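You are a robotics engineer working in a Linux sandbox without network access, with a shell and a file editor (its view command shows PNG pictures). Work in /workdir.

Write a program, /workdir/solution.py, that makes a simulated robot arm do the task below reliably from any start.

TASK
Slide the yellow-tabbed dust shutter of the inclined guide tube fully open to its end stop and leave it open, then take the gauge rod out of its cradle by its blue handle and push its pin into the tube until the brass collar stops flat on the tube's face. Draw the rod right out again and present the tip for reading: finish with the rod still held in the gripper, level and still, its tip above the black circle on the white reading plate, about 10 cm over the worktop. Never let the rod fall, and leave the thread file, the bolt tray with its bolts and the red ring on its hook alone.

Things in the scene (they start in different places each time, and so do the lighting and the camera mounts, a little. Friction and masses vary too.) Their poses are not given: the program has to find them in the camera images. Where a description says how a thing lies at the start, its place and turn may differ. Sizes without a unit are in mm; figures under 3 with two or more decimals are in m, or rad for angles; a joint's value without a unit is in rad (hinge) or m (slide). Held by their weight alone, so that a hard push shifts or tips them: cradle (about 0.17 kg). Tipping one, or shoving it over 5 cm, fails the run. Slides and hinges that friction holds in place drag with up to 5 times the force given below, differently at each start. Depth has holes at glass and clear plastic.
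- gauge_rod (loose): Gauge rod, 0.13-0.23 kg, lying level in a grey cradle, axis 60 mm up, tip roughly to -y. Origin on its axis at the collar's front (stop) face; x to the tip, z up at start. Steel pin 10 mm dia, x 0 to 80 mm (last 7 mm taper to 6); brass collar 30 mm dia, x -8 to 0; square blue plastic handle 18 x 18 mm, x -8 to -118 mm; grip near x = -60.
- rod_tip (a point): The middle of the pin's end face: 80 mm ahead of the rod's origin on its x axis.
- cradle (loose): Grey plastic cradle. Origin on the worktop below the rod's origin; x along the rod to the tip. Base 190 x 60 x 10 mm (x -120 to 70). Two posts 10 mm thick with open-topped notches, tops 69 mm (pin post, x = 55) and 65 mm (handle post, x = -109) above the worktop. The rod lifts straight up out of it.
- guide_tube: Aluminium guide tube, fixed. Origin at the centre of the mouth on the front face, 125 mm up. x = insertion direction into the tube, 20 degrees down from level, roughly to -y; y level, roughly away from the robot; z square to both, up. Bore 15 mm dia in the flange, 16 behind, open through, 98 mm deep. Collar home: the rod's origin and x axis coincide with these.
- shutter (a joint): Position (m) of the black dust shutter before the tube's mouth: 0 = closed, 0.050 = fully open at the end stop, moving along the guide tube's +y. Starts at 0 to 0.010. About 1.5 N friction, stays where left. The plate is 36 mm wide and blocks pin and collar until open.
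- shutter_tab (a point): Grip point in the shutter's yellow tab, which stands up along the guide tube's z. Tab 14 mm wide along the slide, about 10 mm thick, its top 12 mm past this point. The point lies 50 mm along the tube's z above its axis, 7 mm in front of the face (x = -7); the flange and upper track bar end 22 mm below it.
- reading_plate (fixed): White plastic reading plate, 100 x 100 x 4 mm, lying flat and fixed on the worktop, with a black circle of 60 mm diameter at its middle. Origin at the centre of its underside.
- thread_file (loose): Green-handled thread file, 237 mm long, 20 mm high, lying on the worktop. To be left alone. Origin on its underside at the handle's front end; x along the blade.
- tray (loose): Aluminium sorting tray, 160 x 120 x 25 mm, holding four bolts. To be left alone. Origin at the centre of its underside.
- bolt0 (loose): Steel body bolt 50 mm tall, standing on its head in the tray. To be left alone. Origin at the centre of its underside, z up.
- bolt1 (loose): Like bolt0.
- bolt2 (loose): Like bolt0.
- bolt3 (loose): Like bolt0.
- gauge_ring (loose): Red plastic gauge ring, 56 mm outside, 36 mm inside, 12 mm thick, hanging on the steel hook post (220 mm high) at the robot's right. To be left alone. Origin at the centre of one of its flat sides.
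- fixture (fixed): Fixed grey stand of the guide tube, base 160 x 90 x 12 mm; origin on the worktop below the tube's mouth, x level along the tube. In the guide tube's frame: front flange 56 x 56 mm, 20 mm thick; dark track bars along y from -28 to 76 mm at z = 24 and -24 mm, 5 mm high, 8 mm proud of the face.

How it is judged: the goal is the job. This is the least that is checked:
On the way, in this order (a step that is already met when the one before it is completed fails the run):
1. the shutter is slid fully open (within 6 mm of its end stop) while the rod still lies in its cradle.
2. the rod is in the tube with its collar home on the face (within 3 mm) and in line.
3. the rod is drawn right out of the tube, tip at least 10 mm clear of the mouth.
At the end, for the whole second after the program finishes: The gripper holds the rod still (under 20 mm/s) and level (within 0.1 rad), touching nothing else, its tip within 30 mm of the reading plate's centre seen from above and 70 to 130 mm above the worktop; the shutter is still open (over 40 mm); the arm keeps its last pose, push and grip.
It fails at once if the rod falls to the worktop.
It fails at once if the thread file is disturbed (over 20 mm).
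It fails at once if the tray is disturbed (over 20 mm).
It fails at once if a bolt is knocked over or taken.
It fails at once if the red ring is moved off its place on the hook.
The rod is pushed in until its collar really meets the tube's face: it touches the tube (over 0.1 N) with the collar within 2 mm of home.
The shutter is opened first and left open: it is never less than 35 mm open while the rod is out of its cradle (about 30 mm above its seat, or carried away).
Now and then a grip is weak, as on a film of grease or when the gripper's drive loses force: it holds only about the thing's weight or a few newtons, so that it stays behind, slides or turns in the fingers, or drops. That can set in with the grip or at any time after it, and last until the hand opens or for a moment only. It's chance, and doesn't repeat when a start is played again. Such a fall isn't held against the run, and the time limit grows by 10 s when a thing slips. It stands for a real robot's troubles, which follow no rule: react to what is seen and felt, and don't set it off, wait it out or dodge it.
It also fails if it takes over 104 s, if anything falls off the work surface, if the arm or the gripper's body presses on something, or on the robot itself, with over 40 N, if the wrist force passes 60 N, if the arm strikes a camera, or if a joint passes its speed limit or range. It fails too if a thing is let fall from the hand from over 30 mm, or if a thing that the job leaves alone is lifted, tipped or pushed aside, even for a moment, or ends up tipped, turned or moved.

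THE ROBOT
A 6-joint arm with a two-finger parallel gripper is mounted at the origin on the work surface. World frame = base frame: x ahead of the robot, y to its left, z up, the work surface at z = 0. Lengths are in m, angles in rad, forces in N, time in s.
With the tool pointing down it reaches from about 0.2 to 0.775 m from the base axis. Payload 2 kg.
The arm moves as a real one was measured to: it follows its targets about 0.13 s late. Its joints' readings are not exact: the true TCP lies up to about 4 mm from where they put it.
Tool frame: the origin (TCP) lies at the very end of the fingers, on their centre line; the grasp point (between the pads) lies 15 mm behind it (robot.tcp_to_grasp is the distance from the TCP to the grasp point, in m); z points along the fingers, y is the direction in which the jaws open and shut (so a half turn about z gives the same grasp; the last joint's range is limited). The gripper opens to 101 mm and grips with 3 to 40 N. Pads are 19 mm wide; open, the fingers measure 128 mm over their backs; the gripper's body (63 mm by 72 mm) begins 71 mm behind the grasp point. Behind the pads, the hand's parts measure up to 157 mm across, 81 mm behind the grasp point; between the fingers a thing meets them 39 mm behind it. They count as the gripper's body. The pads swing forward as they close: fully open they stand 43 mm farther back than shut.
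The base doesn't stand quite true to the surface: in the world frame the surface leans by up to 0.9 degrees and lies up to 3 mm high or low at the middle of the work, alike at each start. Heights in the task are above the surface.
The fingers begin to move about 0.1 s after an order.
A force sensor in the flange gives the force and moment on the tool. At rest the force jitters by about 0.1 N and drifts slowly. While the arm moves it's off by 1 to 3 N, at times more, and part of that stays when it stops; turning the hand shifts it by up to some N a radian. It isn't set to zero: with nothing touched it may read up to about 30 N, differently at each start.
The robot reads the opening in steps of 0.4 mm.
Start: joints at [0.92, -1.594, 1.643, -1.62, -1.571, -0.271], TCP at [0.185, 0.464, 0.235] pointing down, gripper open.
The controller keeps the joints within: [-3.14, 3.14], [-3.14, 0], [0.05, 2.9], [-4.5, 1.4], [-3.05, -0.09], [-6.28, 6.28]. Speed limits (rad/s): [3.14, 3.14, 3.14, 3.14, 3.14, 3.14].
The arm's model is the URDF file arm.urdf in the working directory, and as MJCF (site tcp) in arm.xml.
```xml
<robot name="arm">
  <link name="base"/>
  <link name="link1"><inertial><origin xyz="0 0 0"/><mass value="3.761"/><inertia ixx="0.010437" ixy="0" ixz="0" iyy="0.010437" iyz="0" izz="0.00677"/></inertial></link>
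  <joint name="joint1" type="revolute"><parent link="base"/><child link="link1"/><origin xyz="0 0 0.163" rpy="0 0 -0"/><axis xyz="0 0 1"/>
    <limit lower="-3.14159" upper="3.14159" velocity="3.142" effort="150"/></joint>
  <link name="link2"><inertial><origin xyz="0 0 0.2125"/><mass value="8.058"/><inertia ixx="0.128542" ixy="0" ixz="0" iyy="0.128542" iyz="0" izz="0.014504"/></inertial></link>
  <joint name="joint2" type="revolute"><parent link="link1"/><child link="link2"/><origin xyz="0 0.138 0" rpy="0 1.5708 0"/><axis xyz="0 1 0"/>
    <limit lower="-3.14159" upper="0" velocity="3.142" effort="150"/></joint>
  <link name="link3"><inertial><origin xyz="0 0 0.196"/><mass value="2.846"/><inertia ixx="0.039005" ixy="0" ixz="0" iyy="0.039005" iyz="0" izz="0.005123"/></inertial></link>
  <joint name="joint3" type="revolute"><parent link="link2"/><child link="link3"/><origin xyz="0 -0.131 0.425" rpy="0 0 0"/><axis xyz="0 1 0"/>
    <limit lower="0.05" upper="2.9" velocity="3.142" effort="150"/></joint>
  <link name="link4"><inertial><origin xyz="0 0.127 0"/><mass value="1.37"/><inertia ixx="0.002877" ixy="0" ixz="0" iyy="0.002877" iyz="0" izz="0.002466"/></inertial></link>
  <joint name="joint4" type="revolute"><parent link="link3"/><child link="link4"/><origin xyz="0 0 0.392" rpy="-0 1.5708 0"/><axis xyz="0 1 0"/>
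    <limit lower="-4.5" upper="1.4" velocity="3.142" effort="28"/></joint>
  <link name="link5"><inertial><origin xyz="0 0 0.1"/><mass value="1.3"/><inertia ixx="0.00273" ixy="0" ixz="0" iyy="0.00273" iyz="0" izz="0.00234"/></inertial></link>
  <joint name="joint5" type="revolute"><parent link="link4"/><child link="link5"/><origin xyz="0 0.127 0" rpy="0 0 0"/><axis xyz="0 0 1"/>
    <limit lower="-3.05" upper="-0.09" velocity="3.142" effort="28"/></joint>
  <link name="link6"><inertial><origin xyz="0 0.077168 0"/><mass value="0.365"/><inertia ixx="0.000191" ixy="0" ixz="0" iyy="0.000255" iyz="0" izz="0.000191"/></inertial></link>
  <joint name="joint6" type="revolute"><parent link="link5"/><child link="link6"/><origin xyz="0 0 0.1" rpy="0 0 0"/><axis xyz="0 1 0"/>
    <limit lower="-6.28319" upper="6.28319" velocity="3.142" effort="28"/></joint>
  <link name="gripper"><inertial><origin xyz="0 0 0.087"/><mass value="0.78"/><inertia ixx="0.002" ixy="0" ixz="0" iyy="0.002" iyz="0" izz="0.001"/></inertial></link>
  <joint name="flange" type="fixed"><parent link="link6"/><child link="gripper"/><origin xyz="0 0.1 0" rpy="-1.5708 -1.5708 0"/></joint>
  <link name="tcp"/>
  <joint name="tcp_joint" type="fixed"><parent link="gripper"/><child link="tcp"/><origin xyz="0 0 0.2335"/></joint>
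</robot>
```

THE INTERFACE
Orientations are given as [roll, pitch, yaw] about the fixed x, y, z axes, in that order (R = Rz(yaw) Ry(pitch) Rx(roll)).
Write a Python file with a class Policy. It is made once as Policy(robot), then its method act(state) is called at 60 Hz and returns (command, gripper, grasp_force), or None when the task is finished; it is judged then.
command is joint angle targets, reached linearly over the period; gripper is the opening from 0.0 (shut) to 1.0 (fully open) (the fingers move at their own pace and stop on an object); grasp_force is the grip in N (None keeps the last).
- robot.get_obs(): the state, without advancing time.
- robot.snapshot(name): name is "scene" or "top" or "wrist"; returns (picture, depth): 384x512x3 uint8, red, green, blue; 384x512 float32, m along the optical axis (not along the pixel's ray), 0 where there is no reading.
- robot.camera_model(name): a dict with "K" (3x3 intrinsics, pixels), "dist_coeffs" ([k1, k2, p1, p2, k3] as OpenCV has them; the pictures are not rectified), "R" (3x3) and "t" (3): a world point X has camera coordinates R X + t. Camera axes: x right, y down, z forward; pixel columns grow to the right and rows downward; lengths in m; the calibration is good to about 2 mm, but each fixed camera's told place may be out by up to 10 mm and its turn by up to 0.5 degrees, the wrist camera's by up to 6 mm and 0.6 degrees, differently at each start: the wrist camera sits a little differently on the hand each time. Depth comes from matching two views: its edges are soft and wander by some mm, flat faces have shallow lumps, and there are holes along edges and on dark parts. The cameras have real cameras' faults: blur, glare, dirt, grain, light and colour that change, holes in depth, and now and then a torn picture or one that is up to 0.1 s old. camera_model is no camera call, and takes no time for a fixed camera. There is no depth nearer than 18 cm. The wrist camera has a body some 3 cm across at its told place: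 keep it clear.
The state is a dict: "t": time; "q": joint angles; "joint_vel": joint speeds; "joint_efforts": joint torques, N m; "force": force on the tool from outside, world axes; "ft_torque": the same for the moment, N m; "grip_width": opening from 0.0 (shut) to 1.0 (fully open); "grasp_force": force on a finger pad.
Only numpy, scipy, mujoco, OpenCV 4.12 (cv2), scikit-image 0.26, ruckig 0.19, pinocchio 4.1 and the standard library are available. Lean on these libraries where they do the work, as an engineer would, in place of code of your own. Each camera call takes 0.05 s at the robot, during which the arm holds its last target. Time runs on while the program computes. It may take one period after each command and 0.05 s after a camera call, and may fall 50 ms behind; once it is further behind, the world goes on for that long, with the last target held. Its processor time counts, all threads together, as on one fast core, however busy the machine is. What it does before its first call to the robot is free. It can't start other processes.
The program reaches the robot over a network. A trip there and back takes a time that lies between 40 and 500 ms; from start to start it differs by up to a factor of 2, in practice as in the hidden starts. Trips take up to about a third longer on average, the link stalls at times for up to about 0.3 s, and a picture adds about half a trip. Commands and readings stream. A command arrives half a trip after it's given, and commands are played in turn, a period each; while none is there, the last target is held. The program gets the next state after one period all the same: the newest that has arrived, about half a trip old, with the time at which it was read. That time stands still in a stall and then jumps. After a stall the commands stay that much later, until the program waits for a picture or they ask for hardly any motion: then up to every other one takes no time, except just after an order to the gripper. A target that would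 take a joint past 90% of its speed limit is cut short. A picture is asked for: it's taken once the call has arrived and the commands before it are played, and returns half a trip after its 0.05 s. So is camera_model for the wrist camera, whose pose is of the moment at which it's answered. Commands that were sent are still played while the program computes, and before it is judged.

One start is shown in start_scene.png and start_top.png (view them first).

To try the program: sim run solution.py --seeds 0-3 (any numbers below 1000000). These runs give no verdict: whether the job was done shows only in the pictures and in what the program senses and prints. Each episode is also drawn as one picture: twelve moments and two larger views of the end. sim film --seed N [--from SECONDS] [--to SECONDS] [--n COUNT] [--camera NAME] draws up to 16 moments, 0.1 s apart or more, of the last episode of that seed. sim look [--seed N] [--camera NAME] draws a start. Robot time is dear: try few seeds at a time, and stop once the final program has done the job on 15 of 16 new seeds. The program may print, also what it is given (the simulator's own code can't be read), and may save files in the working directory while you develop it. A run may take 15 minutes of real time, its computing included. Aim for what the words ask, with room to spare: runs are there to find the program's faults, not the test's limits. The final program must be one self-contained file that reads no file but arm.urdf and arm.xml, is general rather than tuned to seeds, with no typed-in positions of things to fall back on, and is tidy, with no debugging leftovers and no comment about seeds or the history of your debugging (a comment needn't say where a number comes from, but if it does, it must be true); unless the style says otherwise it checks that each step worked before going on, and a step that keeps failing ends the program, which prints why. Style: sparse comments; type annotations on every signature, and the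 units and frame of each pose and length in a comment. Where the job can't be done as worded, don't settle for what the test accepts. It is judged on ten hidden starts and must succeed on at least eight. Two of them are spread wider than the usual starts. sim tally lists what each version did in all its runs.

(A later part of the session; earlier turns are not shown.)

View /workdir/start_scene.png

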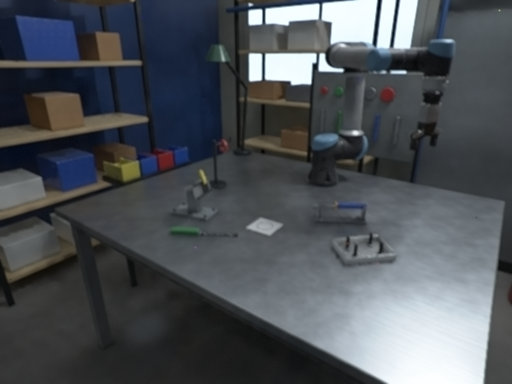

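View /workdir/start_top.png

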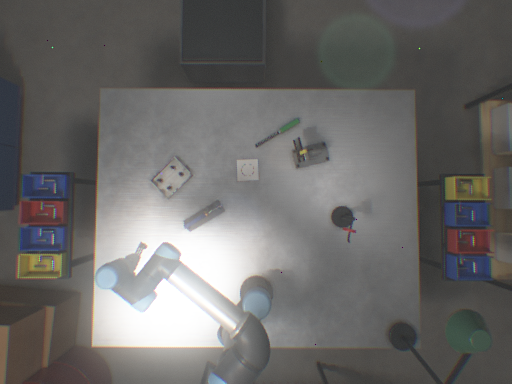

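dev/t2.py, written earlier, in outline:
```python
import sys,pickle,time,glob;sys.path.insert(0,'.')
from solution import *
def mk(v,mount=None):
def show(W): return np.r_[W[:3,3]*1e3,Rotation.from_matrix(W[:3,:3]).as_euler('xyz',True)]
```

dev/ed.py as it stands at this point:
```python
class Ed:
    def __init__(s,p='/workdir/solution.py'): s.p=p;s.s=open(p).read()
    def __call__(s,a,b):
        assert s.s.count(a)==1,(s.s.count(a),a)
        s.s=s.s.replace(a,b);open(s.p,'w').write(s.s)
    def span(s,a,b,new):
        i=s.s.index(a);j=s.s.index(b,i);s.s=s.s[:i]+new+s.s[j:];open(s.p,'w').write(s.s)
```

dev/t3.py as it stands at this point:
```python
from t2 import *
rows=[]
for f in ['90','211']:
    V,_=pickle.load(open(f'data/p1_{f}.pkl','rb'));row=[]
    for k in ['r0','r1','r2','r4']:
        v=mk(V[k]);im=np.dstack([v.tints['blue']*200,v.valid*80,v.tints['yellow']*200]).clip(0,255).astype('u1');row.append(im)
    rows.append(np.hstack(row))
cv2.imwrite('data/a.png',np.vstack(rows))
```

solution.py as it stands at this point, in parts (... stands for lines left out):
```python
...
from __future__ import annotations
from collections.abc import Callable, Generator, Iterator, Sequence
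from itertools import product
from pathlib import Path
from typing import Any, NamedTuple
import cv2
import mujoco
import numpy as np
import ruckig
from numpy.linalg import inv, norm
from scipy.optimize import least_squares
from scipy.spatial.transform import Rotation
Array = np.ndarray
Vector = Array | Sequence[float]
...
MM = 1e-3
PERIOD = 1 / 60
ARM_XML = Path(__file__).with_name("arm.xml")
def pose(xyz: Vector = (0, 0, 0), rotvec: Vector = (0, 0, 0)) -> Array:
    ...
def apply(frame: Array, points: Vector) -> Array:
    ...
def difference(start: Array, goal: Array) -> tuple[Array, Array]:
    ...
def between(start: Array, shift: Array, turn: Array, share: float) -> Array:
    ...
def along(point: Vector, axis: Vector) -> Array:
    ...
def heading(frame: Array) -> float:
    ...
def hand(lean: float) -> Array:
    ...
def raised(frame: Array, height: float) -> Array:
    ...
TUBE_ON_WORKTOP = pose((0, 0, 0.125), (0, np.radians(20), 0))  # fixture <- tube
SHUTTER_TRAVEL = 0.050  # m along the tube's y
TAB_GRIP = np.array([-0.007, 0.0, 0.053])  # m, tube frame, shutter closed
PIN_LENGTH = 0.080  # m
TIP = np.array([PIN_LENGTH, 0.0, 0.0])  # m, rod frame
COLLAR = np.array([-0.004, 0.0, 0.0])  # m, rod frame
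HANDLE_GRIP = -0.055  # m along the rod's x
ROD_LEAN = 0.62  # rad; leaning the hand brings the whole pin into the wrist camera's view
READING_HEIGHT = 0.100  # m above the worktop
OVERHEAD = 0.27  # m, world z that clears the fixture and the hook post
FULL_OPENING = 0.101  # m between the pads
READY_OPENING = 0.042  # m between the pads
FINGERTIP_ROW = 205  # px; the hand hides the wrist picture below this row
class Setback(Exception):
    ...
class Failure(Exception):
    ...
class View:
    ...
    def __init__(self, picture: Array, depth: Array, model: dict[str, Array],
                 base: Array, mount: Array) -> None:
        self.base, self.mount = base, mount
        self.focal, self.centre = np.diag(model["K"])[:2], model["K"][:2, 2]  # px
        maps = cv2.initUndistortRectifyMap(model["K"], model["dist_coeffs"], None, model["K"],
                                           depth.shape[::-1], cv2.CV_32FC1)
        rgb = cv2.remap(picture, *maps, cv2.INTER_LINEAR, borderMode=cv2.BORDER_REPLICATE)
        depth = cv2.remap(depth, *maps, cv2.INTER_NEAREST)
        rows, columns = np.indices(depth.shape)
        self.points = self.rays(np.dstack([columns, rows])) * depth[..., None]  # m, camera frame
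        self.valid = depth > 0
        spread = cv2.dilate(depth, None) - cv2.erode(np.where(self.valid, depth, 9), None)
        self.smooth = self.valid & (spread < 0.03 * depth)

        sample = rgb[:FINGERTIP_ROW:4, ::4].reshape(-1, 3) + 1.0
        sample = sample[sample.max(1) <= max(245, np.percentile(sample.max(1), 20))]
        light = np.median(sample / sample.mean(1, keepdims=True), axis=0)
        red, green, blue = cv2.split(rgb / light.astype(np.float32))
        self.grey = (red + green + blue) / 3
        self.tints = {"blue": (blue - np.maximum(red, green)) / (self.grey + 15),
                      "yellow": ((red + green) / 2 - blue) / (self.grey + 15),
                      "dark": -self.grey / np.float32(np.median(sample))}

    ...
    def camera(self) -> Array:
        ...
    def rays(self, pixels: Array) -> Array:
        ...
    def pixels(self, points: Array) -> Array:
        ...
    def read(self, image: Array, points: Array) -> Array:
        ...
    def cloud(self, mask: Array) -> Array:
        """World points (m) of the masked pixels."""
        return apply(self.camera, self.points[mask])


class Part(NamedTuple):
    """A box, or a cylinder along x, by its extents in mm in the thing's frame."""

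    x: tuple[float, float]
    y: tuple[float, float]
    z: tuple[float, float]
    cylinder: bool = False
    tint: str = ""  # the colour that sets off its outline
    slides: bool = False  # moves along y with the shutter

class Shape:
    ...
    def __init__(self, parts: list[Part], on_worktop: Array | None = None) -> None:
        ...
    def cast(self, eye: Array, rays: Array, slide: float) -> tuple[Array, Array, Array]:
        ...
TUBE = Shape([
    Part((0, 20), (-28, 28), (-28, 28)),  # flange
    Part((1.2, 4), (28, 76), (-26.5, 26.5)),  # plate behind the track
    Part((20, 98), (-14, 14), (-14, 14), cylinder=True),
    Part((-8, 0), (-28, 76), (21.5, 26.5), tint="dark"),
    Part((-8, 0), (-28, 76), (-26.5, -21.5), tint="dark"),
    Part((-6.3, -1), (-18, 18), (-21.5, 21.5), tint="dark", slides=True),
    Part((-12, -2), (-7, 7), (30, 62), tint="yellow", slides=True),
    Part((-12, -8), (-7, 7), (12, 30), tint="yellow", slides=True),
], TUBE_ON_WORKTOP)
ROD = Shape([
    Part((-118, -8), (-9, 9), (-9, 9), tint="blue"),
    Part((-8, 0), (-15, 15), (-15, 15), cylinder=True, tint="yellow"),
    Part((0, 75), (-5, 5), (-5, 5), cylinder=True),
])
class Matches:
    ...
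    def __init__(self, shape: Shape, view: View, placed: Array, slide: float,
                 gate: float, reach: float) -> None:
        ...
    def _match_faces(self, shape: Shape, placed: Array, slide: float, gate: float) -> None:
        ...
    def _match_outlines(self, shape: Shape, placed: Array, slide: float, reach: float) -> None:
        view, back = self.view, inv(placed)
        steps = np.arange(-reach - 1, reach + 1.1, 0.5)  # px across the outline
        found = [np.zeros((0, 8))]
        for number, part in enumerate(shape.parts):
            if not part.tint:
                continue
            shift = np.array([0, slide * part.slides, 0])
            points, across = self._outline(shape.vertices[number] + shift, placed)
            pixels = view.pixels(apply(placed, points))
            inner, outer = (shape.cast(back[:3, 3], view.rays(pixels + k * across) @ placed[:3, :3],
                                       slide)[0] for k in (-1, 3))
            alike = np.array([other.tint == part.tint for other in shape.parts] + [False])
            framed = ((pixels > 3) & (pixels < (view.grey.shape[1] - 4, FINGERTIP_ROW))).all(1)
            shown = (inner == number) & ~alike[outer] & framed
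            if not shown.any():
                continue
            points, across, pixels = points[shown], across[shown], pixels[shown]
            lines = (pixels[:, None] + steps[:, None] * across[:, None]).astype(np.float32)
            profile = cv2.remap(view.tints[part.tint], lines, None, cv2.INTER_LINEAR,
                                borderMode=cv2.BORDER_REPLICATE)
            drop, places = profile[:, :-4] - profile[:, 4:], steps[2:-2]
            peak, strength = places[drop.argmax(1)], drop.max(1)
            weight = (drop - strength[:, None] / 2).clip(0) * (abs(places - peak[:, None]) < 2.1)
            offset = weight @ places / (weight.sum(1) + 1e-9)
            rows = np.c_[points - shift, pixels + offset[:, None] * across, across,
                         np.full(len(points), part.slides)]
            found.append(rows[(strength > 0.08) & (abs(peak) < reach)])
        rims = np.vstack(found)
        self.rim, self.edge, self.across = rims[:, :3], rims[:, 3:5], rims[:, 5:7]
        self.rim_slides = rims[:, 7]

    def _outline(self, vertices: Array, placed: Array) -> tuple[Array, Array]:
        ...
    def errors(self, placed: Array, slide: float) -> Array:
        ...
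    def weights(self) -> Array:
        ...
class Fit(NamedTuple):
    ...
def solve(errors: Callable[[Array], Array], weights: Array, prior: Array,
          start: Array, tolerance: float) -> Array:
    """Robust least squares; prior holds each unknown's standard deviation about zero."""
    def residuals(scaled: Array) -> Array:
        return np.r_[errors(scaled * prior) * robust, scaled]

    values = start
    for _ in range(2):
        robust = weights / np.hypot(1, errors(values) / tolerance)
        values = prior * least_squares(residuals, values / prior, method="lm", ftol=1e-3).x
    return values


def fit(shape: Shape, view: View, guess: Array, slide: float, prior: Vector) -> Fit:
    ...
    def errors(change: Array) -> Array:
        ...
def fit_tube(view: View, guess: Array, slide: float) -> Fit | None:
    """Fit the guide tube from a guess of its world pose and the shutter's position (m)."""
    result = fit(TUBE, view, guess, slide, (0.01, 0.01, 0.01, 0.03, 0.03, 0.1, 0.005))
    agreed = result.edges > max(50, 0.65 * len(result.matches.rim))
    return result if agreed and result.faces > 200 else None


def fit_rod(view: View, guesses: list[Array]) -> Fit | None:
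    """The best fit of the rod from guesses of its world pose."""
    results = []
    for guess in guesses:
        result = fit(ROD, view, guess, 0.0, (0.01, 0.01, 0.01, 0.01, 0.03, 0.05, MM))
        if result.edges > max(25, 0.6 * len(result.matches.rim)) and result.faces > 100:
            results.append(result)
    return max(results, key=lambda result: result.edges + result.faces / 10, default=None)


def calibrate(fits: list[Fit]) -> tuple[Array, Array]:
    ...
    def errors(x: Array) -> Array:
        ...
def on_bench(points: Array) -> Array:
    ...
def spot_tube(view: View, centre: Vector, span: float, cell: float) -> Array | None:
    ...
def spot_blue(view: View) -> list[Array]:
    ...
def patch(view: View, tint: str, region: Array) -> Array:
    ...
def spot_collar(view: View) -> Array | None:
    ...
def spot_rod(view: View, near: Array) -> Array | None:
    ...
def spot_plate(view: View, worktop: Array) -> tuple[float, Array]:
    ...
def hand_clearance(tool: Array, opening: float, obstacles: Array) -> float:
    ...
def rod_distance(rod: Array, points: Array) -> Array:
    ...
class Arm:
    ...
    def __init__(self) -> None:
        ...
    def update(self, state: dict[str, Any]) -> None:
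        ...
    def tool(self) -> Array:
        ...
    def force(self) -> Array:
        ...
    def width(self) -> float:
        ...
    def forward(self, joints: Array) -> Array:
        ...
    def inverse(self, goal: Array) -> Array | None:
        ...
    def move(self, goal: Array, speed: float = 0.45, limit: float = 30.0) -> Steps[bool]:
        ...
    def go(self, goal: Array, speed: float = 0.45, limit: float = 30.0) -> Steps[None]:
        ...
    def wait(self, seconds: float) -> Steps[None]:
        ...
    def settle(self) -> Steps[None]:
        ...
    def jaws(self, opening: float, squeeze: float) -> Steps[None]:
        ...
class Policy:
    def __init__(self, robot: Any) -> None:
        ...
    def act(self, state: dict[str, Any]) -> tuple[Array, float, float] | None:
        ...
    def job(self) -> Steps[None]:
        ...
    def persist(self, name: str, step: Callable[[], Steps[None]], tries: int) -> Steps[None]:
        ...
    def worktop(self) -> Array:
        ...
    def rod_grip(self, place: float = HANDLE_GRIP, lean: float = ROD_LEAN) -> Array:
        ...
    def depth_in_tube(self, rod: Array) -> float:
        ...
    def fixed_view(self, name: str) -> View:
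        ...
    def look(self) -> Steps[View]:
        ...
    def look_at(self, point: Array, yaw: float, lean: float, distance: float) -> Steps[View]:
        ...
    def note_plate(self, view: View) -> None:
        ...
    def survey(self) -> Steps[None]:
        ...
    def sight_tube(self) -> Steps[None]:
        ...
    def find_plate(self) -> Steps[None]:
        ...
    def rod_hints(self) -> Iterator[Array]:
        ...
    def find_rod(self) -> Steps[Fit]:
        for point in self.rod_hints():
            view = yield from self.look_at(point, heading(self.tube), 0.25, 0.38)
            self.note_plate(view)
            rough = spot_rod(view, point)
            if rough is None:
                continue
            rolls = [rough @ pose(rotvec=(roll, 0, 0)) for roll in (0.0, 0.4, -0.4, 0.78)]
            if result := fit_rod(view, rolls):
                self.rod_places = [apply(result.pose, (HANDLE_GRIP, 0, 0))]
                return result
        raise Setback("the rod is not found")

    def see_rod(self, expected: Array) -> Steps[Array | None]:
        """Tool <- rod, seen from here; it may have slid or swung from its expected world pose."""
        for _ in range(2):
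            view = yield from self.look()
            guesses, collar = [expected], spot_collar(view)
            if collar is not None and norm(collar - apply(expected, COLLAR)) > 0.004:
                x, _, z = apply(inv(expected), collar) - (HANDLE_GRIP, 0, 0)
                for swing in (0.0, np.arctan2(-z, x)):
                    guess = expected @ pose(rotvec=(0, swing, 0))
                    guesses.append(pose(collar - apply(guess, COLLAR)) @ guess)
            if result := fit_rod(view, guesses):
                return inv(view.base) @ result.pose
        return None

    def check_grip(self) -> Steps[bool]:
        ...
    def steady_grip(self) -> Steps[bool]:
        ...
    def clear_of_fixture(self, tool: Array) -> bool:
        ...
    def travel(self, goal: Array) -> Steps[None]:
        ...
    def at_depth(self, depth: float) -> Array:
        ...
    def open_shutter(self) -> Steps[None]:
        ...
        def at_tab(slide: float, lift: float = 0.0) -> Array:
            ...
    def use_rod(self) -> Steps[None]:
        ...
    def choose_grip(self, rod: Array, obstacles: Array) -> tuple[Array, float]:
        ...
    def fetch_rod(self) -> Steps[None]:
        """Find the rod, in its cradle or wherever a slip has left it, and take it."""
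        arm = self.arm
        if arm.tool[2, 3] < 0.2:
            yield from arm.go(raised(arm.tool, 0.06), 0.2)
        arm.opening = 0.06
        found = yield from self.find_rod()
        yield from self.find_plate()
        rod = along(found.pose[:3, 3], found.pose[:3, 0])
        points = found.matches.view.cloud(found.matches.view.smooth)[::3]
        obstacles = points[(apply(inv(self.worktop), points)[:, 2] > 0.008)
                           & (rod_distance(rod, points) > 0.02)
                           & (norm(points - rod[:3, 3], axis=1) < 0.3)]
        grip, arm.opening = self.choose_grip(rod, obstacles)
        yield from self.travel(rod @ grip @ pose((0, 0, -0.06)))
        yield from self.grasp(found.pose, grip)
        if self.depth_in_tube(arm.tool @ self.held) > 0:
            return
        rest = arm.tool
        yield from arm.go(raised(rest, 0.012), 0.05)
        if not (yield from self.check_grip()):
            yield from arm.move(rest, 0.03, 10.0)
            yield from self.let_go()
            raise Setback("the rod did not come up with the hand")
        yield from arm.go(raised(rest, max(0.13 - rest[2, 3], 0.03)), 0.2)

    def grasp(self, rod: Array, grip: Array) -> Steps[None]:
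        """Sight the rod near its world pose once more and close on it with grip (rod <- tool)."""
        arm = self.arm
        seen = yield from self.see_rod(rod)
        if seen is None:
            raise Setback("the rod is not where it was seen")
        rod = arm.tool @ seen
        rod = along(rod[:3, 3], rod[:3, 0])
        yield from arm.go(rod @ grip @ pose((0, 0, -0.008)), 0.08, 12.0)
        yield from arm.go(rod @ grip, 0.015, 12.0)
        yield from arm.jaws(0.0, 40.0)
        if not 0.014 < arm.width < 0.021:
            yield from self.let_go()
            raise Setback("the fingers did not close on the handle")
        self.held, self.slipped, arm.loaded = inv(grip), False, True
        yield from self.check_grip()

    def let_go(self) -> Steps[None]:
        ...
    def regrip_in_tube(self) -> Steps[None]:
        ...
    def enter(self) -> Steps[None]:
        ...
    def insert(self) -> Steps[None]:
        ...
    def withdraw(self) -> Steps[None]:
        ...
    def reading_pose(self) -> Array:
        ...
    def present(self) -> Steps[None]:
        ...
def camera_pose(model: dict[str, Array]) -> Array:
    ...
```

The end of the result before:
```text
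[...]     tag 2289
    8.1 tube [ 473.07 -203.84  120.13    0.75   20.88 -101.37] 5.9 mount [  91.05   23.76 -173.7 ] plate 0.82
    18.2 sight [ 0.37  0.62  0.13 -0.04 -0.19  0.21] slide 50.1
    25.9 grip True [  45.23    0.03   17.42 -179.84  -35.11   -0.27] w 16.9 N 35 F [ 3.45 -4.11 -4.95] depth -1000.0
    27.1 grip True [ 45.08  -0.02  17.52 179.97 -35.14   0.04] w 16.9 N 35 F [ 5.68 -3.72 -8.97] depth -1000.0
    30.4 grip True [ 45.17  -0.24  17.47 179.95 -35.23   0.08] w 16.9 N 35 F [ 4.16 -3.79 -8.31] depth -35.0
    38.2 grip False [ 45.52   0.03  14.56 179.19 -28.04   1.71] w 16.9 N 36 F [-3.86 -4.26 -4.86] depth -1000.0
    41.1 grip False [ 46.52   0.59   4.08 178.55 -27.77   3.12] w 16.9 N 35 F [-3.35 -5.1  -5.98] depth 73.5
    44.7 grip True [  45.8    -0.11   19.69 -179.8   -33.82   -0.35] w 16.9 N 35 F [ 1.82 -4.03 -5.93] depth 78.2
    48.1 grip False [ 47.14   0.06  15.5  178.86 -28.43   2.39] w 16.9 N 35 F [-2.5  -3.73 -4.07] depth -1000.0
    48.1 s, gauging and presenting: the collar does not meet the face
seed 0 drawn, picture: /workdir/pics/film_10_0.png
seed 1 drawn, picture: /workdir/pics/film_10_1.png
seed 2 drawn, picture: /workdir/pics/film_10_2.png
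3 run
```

```bash
cd /workdir; cat > dev/shots.py <<'E'
from t2 import *
S,L=pickle.load(open(f'data/run_{sys.argv[1]}.pkl','rb'));t0,t1=map(float,sys.argv[2:4])
ims=[]
for s in S:
    if t0<=s['t']<=t1:
        im=s['im'][...,::-1].copy();cv2.putText(im,'%.1f'%s['t'],(5,20),0,.7,(0,0,255),2);ims.append(im)
ims=ims[:12]
while len(ims)%3:ims.append(ims[0]*0)
cv2.imwrite('data/a.png',np.vstack([np.hstack(ims[i:i+3]) for i in range(0,len(ims),3)]))
E
cat > dev/flog.py <<'E'
from t2 import *
S,L=pickle.load(open(f'data/run_{sys.argv[1]}.pkl','rb'));t0,t1,dt=map(float,sys.argv[2:5])
tube=[s for s in S if s['t']<t1][-1]['tube'];t=t0;f0=None
for st,q,o in L:
    if t<=st['t']<=t1:
        t+=dt
        if f0 is None:f0=st['force'];m0=st['ft_torque']
        print('%.2f'%st['t'],apply(inv(tube),A.forward(q)[:3,3])*1e3,apply(inv(tube),A.forward(st['q'])[:3,3])*1e3,(st['force']-f0)@tube[:3,:3],(st['ft_torque']-m0)@tube[:3,:3],'%.1f %.0f'%(st['grip_width']*101,st['grasp_force']))
E
python dev/shots.py 6572 16 50; python dev/flog.py 6572 30.5 39 .2;python dev/flog.py 6572 10 17 .2
```

View /workdir/data/a.png

```text
30.50 [-162.42    0.74  -10.75] [-172.31    0.28  -16.43] [0. 0. 0.] [0. 0. 0.] 16.9 35
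30.71 [-162.42    0.74  -10.75] [-162.97    0.64  -11.18] [-1.91 -1.13 -0.24] [ 0.    0.11 -0.01] 16.9 35
31.38 [-162.39    0.74  -10.75] [-162.43    0.64  -10.89] [-1.62 -0.61 -0.69] [-0.    0.15 -0.01] 16.9 35
31.39 [-162.32    0.74  -10.75] [-162.43    0.64  -10.9 ] [-1.9  -0.63 -0.66] [ 0.    0.15 -0.  ] 16.9 35
31.42 [-162.18    0.74  -10.75] [-162.43    0.64  -10.89] [-1.83 -0.25 -0.57] [-0.    0.16 -0.01] 16.9 35
31.51 [-158.98    0.76  -10.76] [-162.43    0.65  -10.87] [-1.87 -0.71 -0.52] [ 0.01  0.15 -0.01] 16.9 35
31.70 [-147.13    0.82  -10.8 ] [-162.41    0.65  -10.9 ] [-1.81 -0.89 -0.38] [-0.    0.16 -0.01] 16.9 35
31.91 [-135.18    0.89  -10.83] [-157.87    0.72  -10.88] [-2.07 -0.32 -0.75] [-0.    0.19 -0.01] 16.9 35
32.11 [-130.75    0.92  -10.85] [-146.62    0.77  -10.93] [-1.53 -0.94 -0.94] [-0.    0.15 -0.01] 16.9 35
32.30 [-129.64    0.92  -10.85] [-135.51    0.82  -10.96] [-1.58 -0.88 -0.12] [ 0.    0.1  -0.01] 16.9 35
32.51 [-127.91    0.92  -10.85] [-130.94    0.82  -11.  ] [-2.04 -1.07  0.16] [ 0.01  0.14 -0.02] 16.9 35
32.70 [-126.44    0.92  -10.85] [-129.53    0.83  -11.  ] [-1.95 -1.31  0.16] [ 0.01  0.15 -0.01] 16.9 35
32.92 [-124.57    0.92  -10.85] [-127.89    0.84  -10.98] [-1.69 -0.63  0.06] [ 0.    0.15 -0.01] 16.9 35
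33.11 [-123.11    0.92  -10.85] [-126.39    0.81  -11.01] [-1.62 -1.36 -0.31] [ 0.01  0.15 -0.02] 16.9 35
33.31 [-121.51    0.92  -10.85] [-124.77    0.82  -11.02] [-1.35 -0.84  0.28] [ 0.01  0.14 -0.01] 16.9 35
33.51 [-119.91    0.92  -10.85] [-123.18    0.83  -10.98] [-1.91 -1.25 -0.31] [ 0.01  0.15 -0.01] 16.9 35
33.72 [-118.04    0.92  -10.85] [-121.51    0.82  -11.  ] [-1.8  -0.58 -0.27] [ 0.    0.14 -0.01] 16.9 35
33.93 [-116.57    0.92  -10.85] [-119.78    0.81  -11.02] [-1.74 -1.22  0.01] [ 0.01  0.15 -0.02] 16.9 35
34.12 [-114.98    0.92  -10.85] [-118.31    0.84  -11.02] [-1.9  -0.95 -0.44] [ 0.    0.15 -0.  ] 16.9 35
34.32 [-113.59    0.92  -10.85] [-116.72    0.85  -10.98] [-1.33 -1.13  0.11] [ 0.    0.15 -0.01] 16.9 35
34.51 [-107.65    0.92  -10.85] [-115.24    0.83  -11.01] [-1.65 -0.79 -0.1 ] [ 0.    0.13 -0.01] 16.9 35
34.72 [-101.15    0.92  -10.85] [-112.8     0.86  -11.  ] [-1.32 -1.08 -0.65] [ 0.    0.17 -0.01] 16.9 35
34.92 [-95.15   0.92 -10.85] [-106.91    0.84  -11.  ] [-1.11 -0.74 -0.46] [ 0.01  0.15 -0.01] 16.9 35
35.12 [-89.15   0.92 -10.85] [-100.91    0.82  -11.01] [-2.19 -0.36 -0.15] [ 0.    0.15 -0.01] 16.9 35
35.31 [-83.65   0.92 -10.85] [-95.43   0.82 -11.01] [-1.47 -0.52 -0.25] [ 0.01  0.15 -0.01] 16.9 35
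35.52 [-77.15   0.92 -10.85] [-88.92   0.85 -10.98] [-1.75 -0.36  0.33] [-0.    0.14 -0.01] 16.9 35
35.72 [-71.65   0.92 -10.85] [-83.18   0.84 -11.03] [-2.22 -1.12  0.51] [ 0.    0.14 -0.01] 16.9 35
35.91 [-65.65   0.92 -10.85] [-77.43   0.82 -11.03] [-1.91 -1.12  0.4 ] [ 0.    0.14 -0.01] 16.9 35
36.13 [-59.15   0.92 -10.85] [-70.89   0.81 -11.03] [-1.68 -0.86 -0.33] [ 0.    0.15 -0.01] 16.9 35
36.31 [-53.65   0.92 -10.85] [-65.92   0.83 -11.02] [-1.51 -0.82 -0.59] [ 0.    0.14 -0.01] 16.9 35
36.51 [-50.78   0.92 -10.85] [-59.92   0.84 -11.  ] [-1.22 -1.04 -0.6 ] [ 0.01  0.16 -0.01] 16.9 35
36.72 [-50.78   0.92 -10.85] [-53.71   0.82 -11.02] [-1.58 -0.84 -0.01] [ 0.01  0.12 -0.01] 16.9 35
36.92 [-50.78   0.92 -10.85] [-50.98   0.81 -11.04] [-1.21 -1.54 -0.02] [ 0.01  0.13 -0.01] 16.9 35
37.12 [-50.31   0.92 -10.85] [-50.82   0.83 -11.  ] [-1.61 -1.2   0.01] [ 0.01  0.13 -0.01] 16.9 35
37.31 [-49.71   0.92 -10.85] [-50.75   0.81 -11.03] [-1.62 -0.76 -0.15] [ 0.    0.14 -0.01] 16.9 35
37.51 [-49.11   0.92 -10.85] [-50.29   0.83 -11.01] [-1.53 -0.74  0.25] [ 0.    0.12 -0.01] 16.9 35
37.72 [-48.51   0.92 -10.85] [-49.67   0.85 -10.96] [-1.98 -0.51 -0.22] [ 0.01  0.09 -0.01] 16.9 35
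37.92 [-47.91   0.92 -10.85] [-49.09   0.88 -10.94] [-2.3  -0.81  0.33] [ 0.    0.07 -0.01] 16.9 35
38.11 [-47.31   0.92 -10.85] [-48.53   0.89 -10.91] [-2.36 -0.92  0.33] [-0.01  0.03 -0.01] 16.9 35
38.31 [-46.71   0.92 -10.85] [-47.9    0.89 -10.88] [-1.83 -0.26  0.82] [-0.   -0.   -0.01] 16.9 35
38.52 [-46.06   0.92 -10.85] [-47.24   0.92 -10.86] [-2.33 -0.55  1.26] [-0.01 -0.05 -0.01] 16.9 35
38.71 [-45.66   0.92 -10.85] [-46.94   0.97 -10.93] [-7.47 -1.43  1.92] [-0.23  0.97 -0.2 ] 16.9 35
10.00 [-8.16  6.36 88.34] [-90.11  16.44  67.63] [0. 0. 0.] [0. 0. 0.] 42.2 0
10.20 [-1.52  5.45 89.86] [-42.12  10.22  78.82] [ 1.73 -1.62  3.91] [-0.05 -0.78 -0.  ] 42.2 0
10.41 [-1.51  5.47 82.06] [-9.26  6.32 87.35] [ 5.02 -1.92  2.51] [-0.11 -1.26 -0.01] 42.2 0
10.60 [-1.49  5.49 70.06] [-1.73  5.46 89.52] [ 3.61 -1.11  2.12] [-0.1  -1.15 -0.01] 42.2 0
10.80 [-1.47  5.51 60.06] [-1.47  5.52 83.62] [ 2.68 -2.25  2.55] [-0.1  -1.14 -0.  ] 42.2 0
11.01 [-1.45  5.53 47.06] [-1.48  5.5  71.54] [ 3.68 -2.28  2.87] [-0.1  -1.13  0.  ] 42.2 0
11.21 [-1.43  5.55 35.83] [-1.44  5.53 59.57] [ 3.55 -2.27  3.44] [-0.1  -1.13 -0.01] 42.2 0
11.41 [-1.43  5.56 34.86] [-1.45  5.53 47.53] [ 3.76 -1.56  1.96] [-0.11 -1.14 -0.  ] 42.2 0
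11.61 [-1.43  5.56 34.86] [-1.48  5.49 36.93] [ 3.3  -2.64  2.13] [-0.1  -1.13 -0.  ] 42.2 0
11.80 [-1.43  5.56 34.86] [-1.44  5.57 35.  ] [ 3.77 -2.18  2.36] [-0.1  -1.14 -0.01] 27.5 0
12.01 [-1.43  5.56 34.86] [-1.42  5.38 34.99] [ 2.97 -5.29  6.84] [-1.04 -0.81 -0.01] 13.6 15
12.21 [-1.43  6.79 34.86] [-1.42  5.38 35.01] [ 2.63 -5.38  6.58] [-1.03 -0.82 -0.  ] 13.6 15
12.40 [-1.44 13.74 34.87] [-1.4   5.39 35.02] [ 2.99 -5.28  6.81] [-1.03 -0.81 -0.  ] 13.6 15
12.60 [-1.44 20.16 34.89] [-1.38  6.83 35.04] [ 1.6  -7.79  7.74] [-1.76 -0.73 -0.02] 13.6 15
12.82 [-1.45 27.74 34.9 ] [-1.38 13.57 35.03] [ 2.19 -7.32  7.53] [-1.74 -0.72 -0.01] 13.6 15
13.01 [-1.46 35.91 34.92] [-1.37 20.11 35.08] [ 3.08 -8.21  8.8 ] [-1.75 -0.78 -0.02] 13.6 15
13.20 [-1.46 41.16 34.93] [-1.35 26.79 35.11] [ 1.97 -8.32  8.37] [-1.76 -0.8  -0.03] 13.6 15
13.42 [-1.47 48.44 34.94] [-1.36 34.38 35.14] [ 2.77 -8.16  7.83] [-1.76 -0.84 -0.02] 13.6 15
13.61 [-1.47 48.92 34.94] [-1.33 41.1  35.16] [ 3.12 -7.8   7.8 ] [-1.76 -0.87 -0.02] 13.6 15
13.81 [-1.47 48.92 34.94] [-1.35 47.36 35.21] [ 3.27 -6.96  7.94] [-1.7  -0.88 -0.02] 13.6 15
14.00 [-1.47 49.06 34.94] [-1.32 48.53 35.2 ] [ 2.6  -7.59  7.67] [-1.72 -0.91 -0.02] 13.6 15
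14.21 [-1.47 49.66 34.94] [-1.33 48.57 35.18] [ 2.47 -7.79  7.6 ] [-1.71 -0.92 -0.02] 13.6 15
14.42 [-1.47 50.31 34.94] [-1.35 48.77 35.19] [ 2.69 -8.12  7.2 ] [-1.73 -0.92 -0.03] 13.6 15
14.60 [-1.47 50.81 34.94] [-1.36 49.29 35.16] [ 2.51 -7.57  7.34] [-1.73 -0.92 -0.02] 13.6 15
14.81 [-1.48 51.46 34.95] [-1.33 49.92 35.17] [ 2.88 -7.62  7.58] [-1.73 -0.93 -0.02] 13.6 15
15.00 [-1.48 52.11 34.95] [-1.34 50.49 35.16] [ 2.88 -7.68  8.02] [-1.72 -0.93 -0.02] 13.6 15
15.21 [-1.48 52.66 34.95] [-1.33 51.13 35.21] [ 3.17 -8.15  7.89] [-1.73 -0.94 -0.02] 13.6 15
15.40 [-1.48 53.21 34.95] [-1.33 51.64 35.19] [ 2.93 -7.52  7.86] [-1.72 -0.94 -0.02] 13.6 15
15.62 [-1.48 53.86 34.95] [-1.33 52.11 35.19] [  2.76 -10.54   9.24] [-2.61 -0.8  -0.03] 13.6 15
15.80 [-1.48 54.31 34.95] [-1.32 52.26 35.16] [  2.07 -14.02  10.69] [-3.76 -0.61 -0.03] 13.6 15
16.00 [-1.48 54.31 34.95] [-1.29 52.49 35.16] [  1.48 -18.34  12.9 ] [-5.02 -0.4  -0.05] 13.6 16
16.21 [-1.48 54.31 34.95] [-1.34 53.06 35.04] [ 4.14 -5.27 -0.48] [-0.74 -1.32 -0.01] 16.5 1
16.40 [-1.48 54.31 34.95] [-1.47 54.31 34.94] [ 3.48 -2.44  2.29] [-0.1  -1.12 -0.02] 30.1 0
16.61 [-1.48 54.31 36.28] [-1.47 54.32 34.95] [ 3.2  -2.69  2.34] [-0.1  -1.12 -0.02] 30.1 0
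16.81 [-1.52 54.26 62.12] [-1.48 54.31 34.93] [ 3.   -2.61  2.32] [-0.11 -1.13 -0.02] 30.1 0
```

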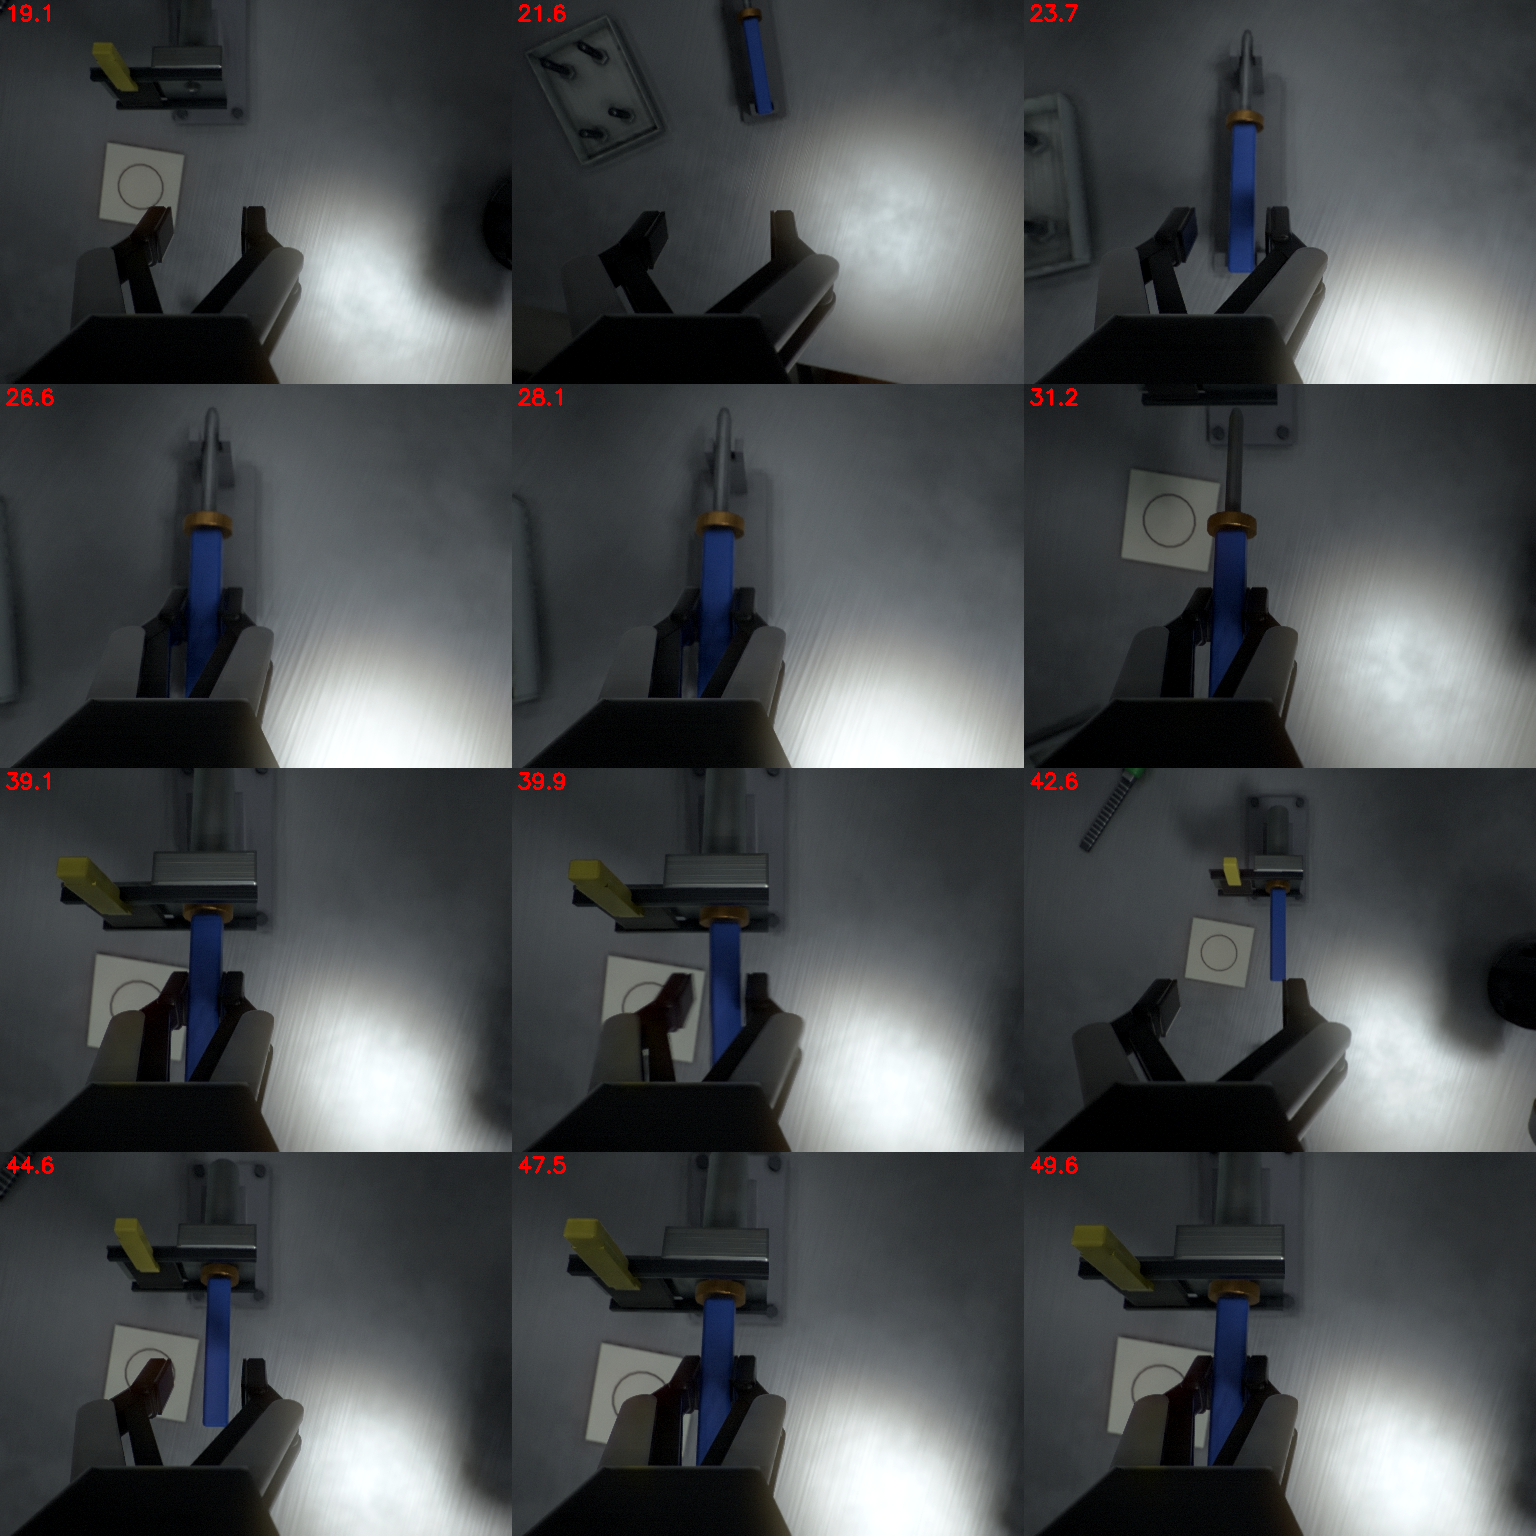

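```bash
cd /workdir/dev; python - <<'E'
from ed import Ed
rep=Ed()
rep('''        self.smooth = self.valid & (spread < 0.03 * depth)
''','''        self.smooth = self.valid & (spread < 0.03 * depth)
        self.free = np.full(depth.shape, 9.0, np.float32)  # m of depth known to be unobstructed
''')
rep('''        """World points (m) of the masked pixels."""
        return apply(self.camera, self.points[mask])
''','''        """World points (m) of the masked pixels."""
        return apply(self.camera, self.points[mask])

    def discount(self, shape: Shape, where: Array, slide: float) -> None:
        """Leave what a known thing at a world pose shows or hides out of later fits."""
        back = inv(where) @ self.camera
        rows, columns = np.indices(self.free.shape)[:, ::2, ::2]
        rays = self.rays(np.c_[columns.ravel(), rows.ravel()]) @ back[:3, :3].T
        index, hits, _ = shape.cast(back[:3, 3], rays, slide)
        depth = np.where(index >= 0, (hits - back[:3, 3]) @ back[:3, 2], 9).astype(np.float32)
        self.free = cv2.resize(cv2.erode(depth.reshape(rows.shape), None), self.free.shape[::-1],
                               interpolation=cv2.INTER_NEAREST)
        self.smooth &= self.points[..., 2] < self.free - 0.004
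''')
rep('''            shown = (inner == number) & ~alike[outer] & framed
''','''            column, row = (pixels * framed[:, None]).astype(int).T
            unhidden = apply(placed, points)[:, 2] < view.free[row, column]
            shown = (inner == number) & ~alike[outer] & framed & unhidden
''')
rep('''def fit_rod(view: View, guesses: list[Array]) -> Fit | None:
    """The best fit of the rod from guesses of its world pose."""''','''def fit_rod(view: View, guesses: list[Array], swing: float = 0.04) -> Fit | None:
    """The best fit of the rod from guesses of its world pose, whose axes may be swing (rad) out."""''')
rep("(0.01, 0.01, 0.01, 0.01, 0.03, 0.05, MM)","(0.01, 0.01, 0.01, 0.01, swing, swing, MM)")
rep('''            self.note_plate(view)
            rough = spot_rod''','''            self.note_plate(view)
            view.discount(TUBE, self.tube, self.slide)
            rough = spot_rod''')
rep('''        for _ in range(2):
            view = yield from self.look()
            guesses, collar''','''        pin_hidden = self.held is not None and self.depth_in_tube(expected) > 0.03
        for _ in range(2):
            view = yield from self.look()
            if norm(expected[:3, 3] - self.tube[:3, 3]) < 0.2:
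                view.discount(TUBE, self.tube, self.slide)
            guesses, collar''')
rep('''            if result := fit_rod(view, guesses):
''','''            if result := fit_rod(view, guesses, 0.003 if pin_hidden else 0.04):
''')
rep('''        yield from self.let_go()
        yield from self.grasp(rod, self.rod_grip())
''','''        yield from self.let_go()
        yield from self.arm.go(self.arm.tool @ pose((0, 0, -0.05)), 0.2)
        yield from self.grasp(rod, self.rod_grip())
''')
E
cat > t4.py <<'E'
from t2 import *
class Fake(Policy):
    def __init__(s): pass
    def look(s):
        yield
        s.v=View(s.s['im'],s.s['dp'],s.s['model'],A.forward(s.s['q']),s.s['mount']);return s.v
import solution
last=[None];_f=solution.fit_rod
def spy(*a):
    last[0]=_f(*a);return last[0]
solution.fit_rod=spy
def drive(g):
    try:
        while 1:next(g)
    except StopIteration as e:return e.value
if __name__=='__main__':
  ims=[]
  for tag,ts,t0 in[('6572',(39.1,39.9,44.6,47.5),31.2),('30049',(49,),41),('2289',(38.5,),30.7)]:
    S,L=pickle.load(open(f'data/run_{tag}.pkl','rb')) if tag!='2289' else (None,None)
    if S is None:continue
    pick=lambda t:min(S,key=lambda s:abs(s['t']-t))
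    s0=pick(ts[0]);rod=A.forward(s0['q'])@s0['held']
    for t in ts:
        p=Fake();p.s=pick(t);p.tube=p.s['tube'];p.slide=p.s['slide'];p.held=p.s['held'] if t in(ts[0],47.5) else None
        t1=time.time();seen=drive(p.see_rod(rod));r=last[0]
        print(t,show(s0['held']),show(seen),show(inv(p.tube)@r.pose),r.faces,r.edges,len(r.matches.rim),time.time()-t1);ims.append(overlay(r))
  cv2.imwrite('data/a.png',np.hstack(ims[:4]))
E
cd ..; OMP_NUM_THREADS=1 python dev/t4.py
```

View /workdir/data/a.png

```text
39.1 [  44.54    0.6    17.95 -179.73  -35.     -0.48] [  44.31    0.21   19.23 -179.53  -34.98   -0.52] [ 0.57  0.64 -1.63  0.18  0.1   0.11] 167 42 43 0.09986209869384766
39.9 [  44.54    0.6    17.95 -179.73  -35.     -0.48] [  40.98    1.84   19.56 -179.2   -30.33   -0.64] [-0.87 -1.23 -3.34  0.43 -4.67  0.16] 500 43 43 0.10656857490539551
44.6 [  44.54    0.6    17.95 -179.73  -35.     -0.48] [  45.05    0.91   77.74 -177.94  -35.57   -1.12] [-1.47 -0.27 -3.42  0.49 -4.12  0.97] 909 56 64 0.05513930320739746
47.5 [  44.54    0.6    17.95 -179.73  -35.     -0.48] [  43.87    0.39   19.19 -179.23  -39.79    0.94] [-0.79 -0.58 -5.57  0.23  0.09  0.08] 185 33 50 0.0938866138458252
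49 [ 44.8    0.17  17.53 179.79 -34.84   0.36] [  44.89   -0.05   17.62 -179.92  -34.82    0.35] [ 0.16  0.52 -0.16  0.34  0.11  0.08] 280 45 52 0.09076046943664551
```

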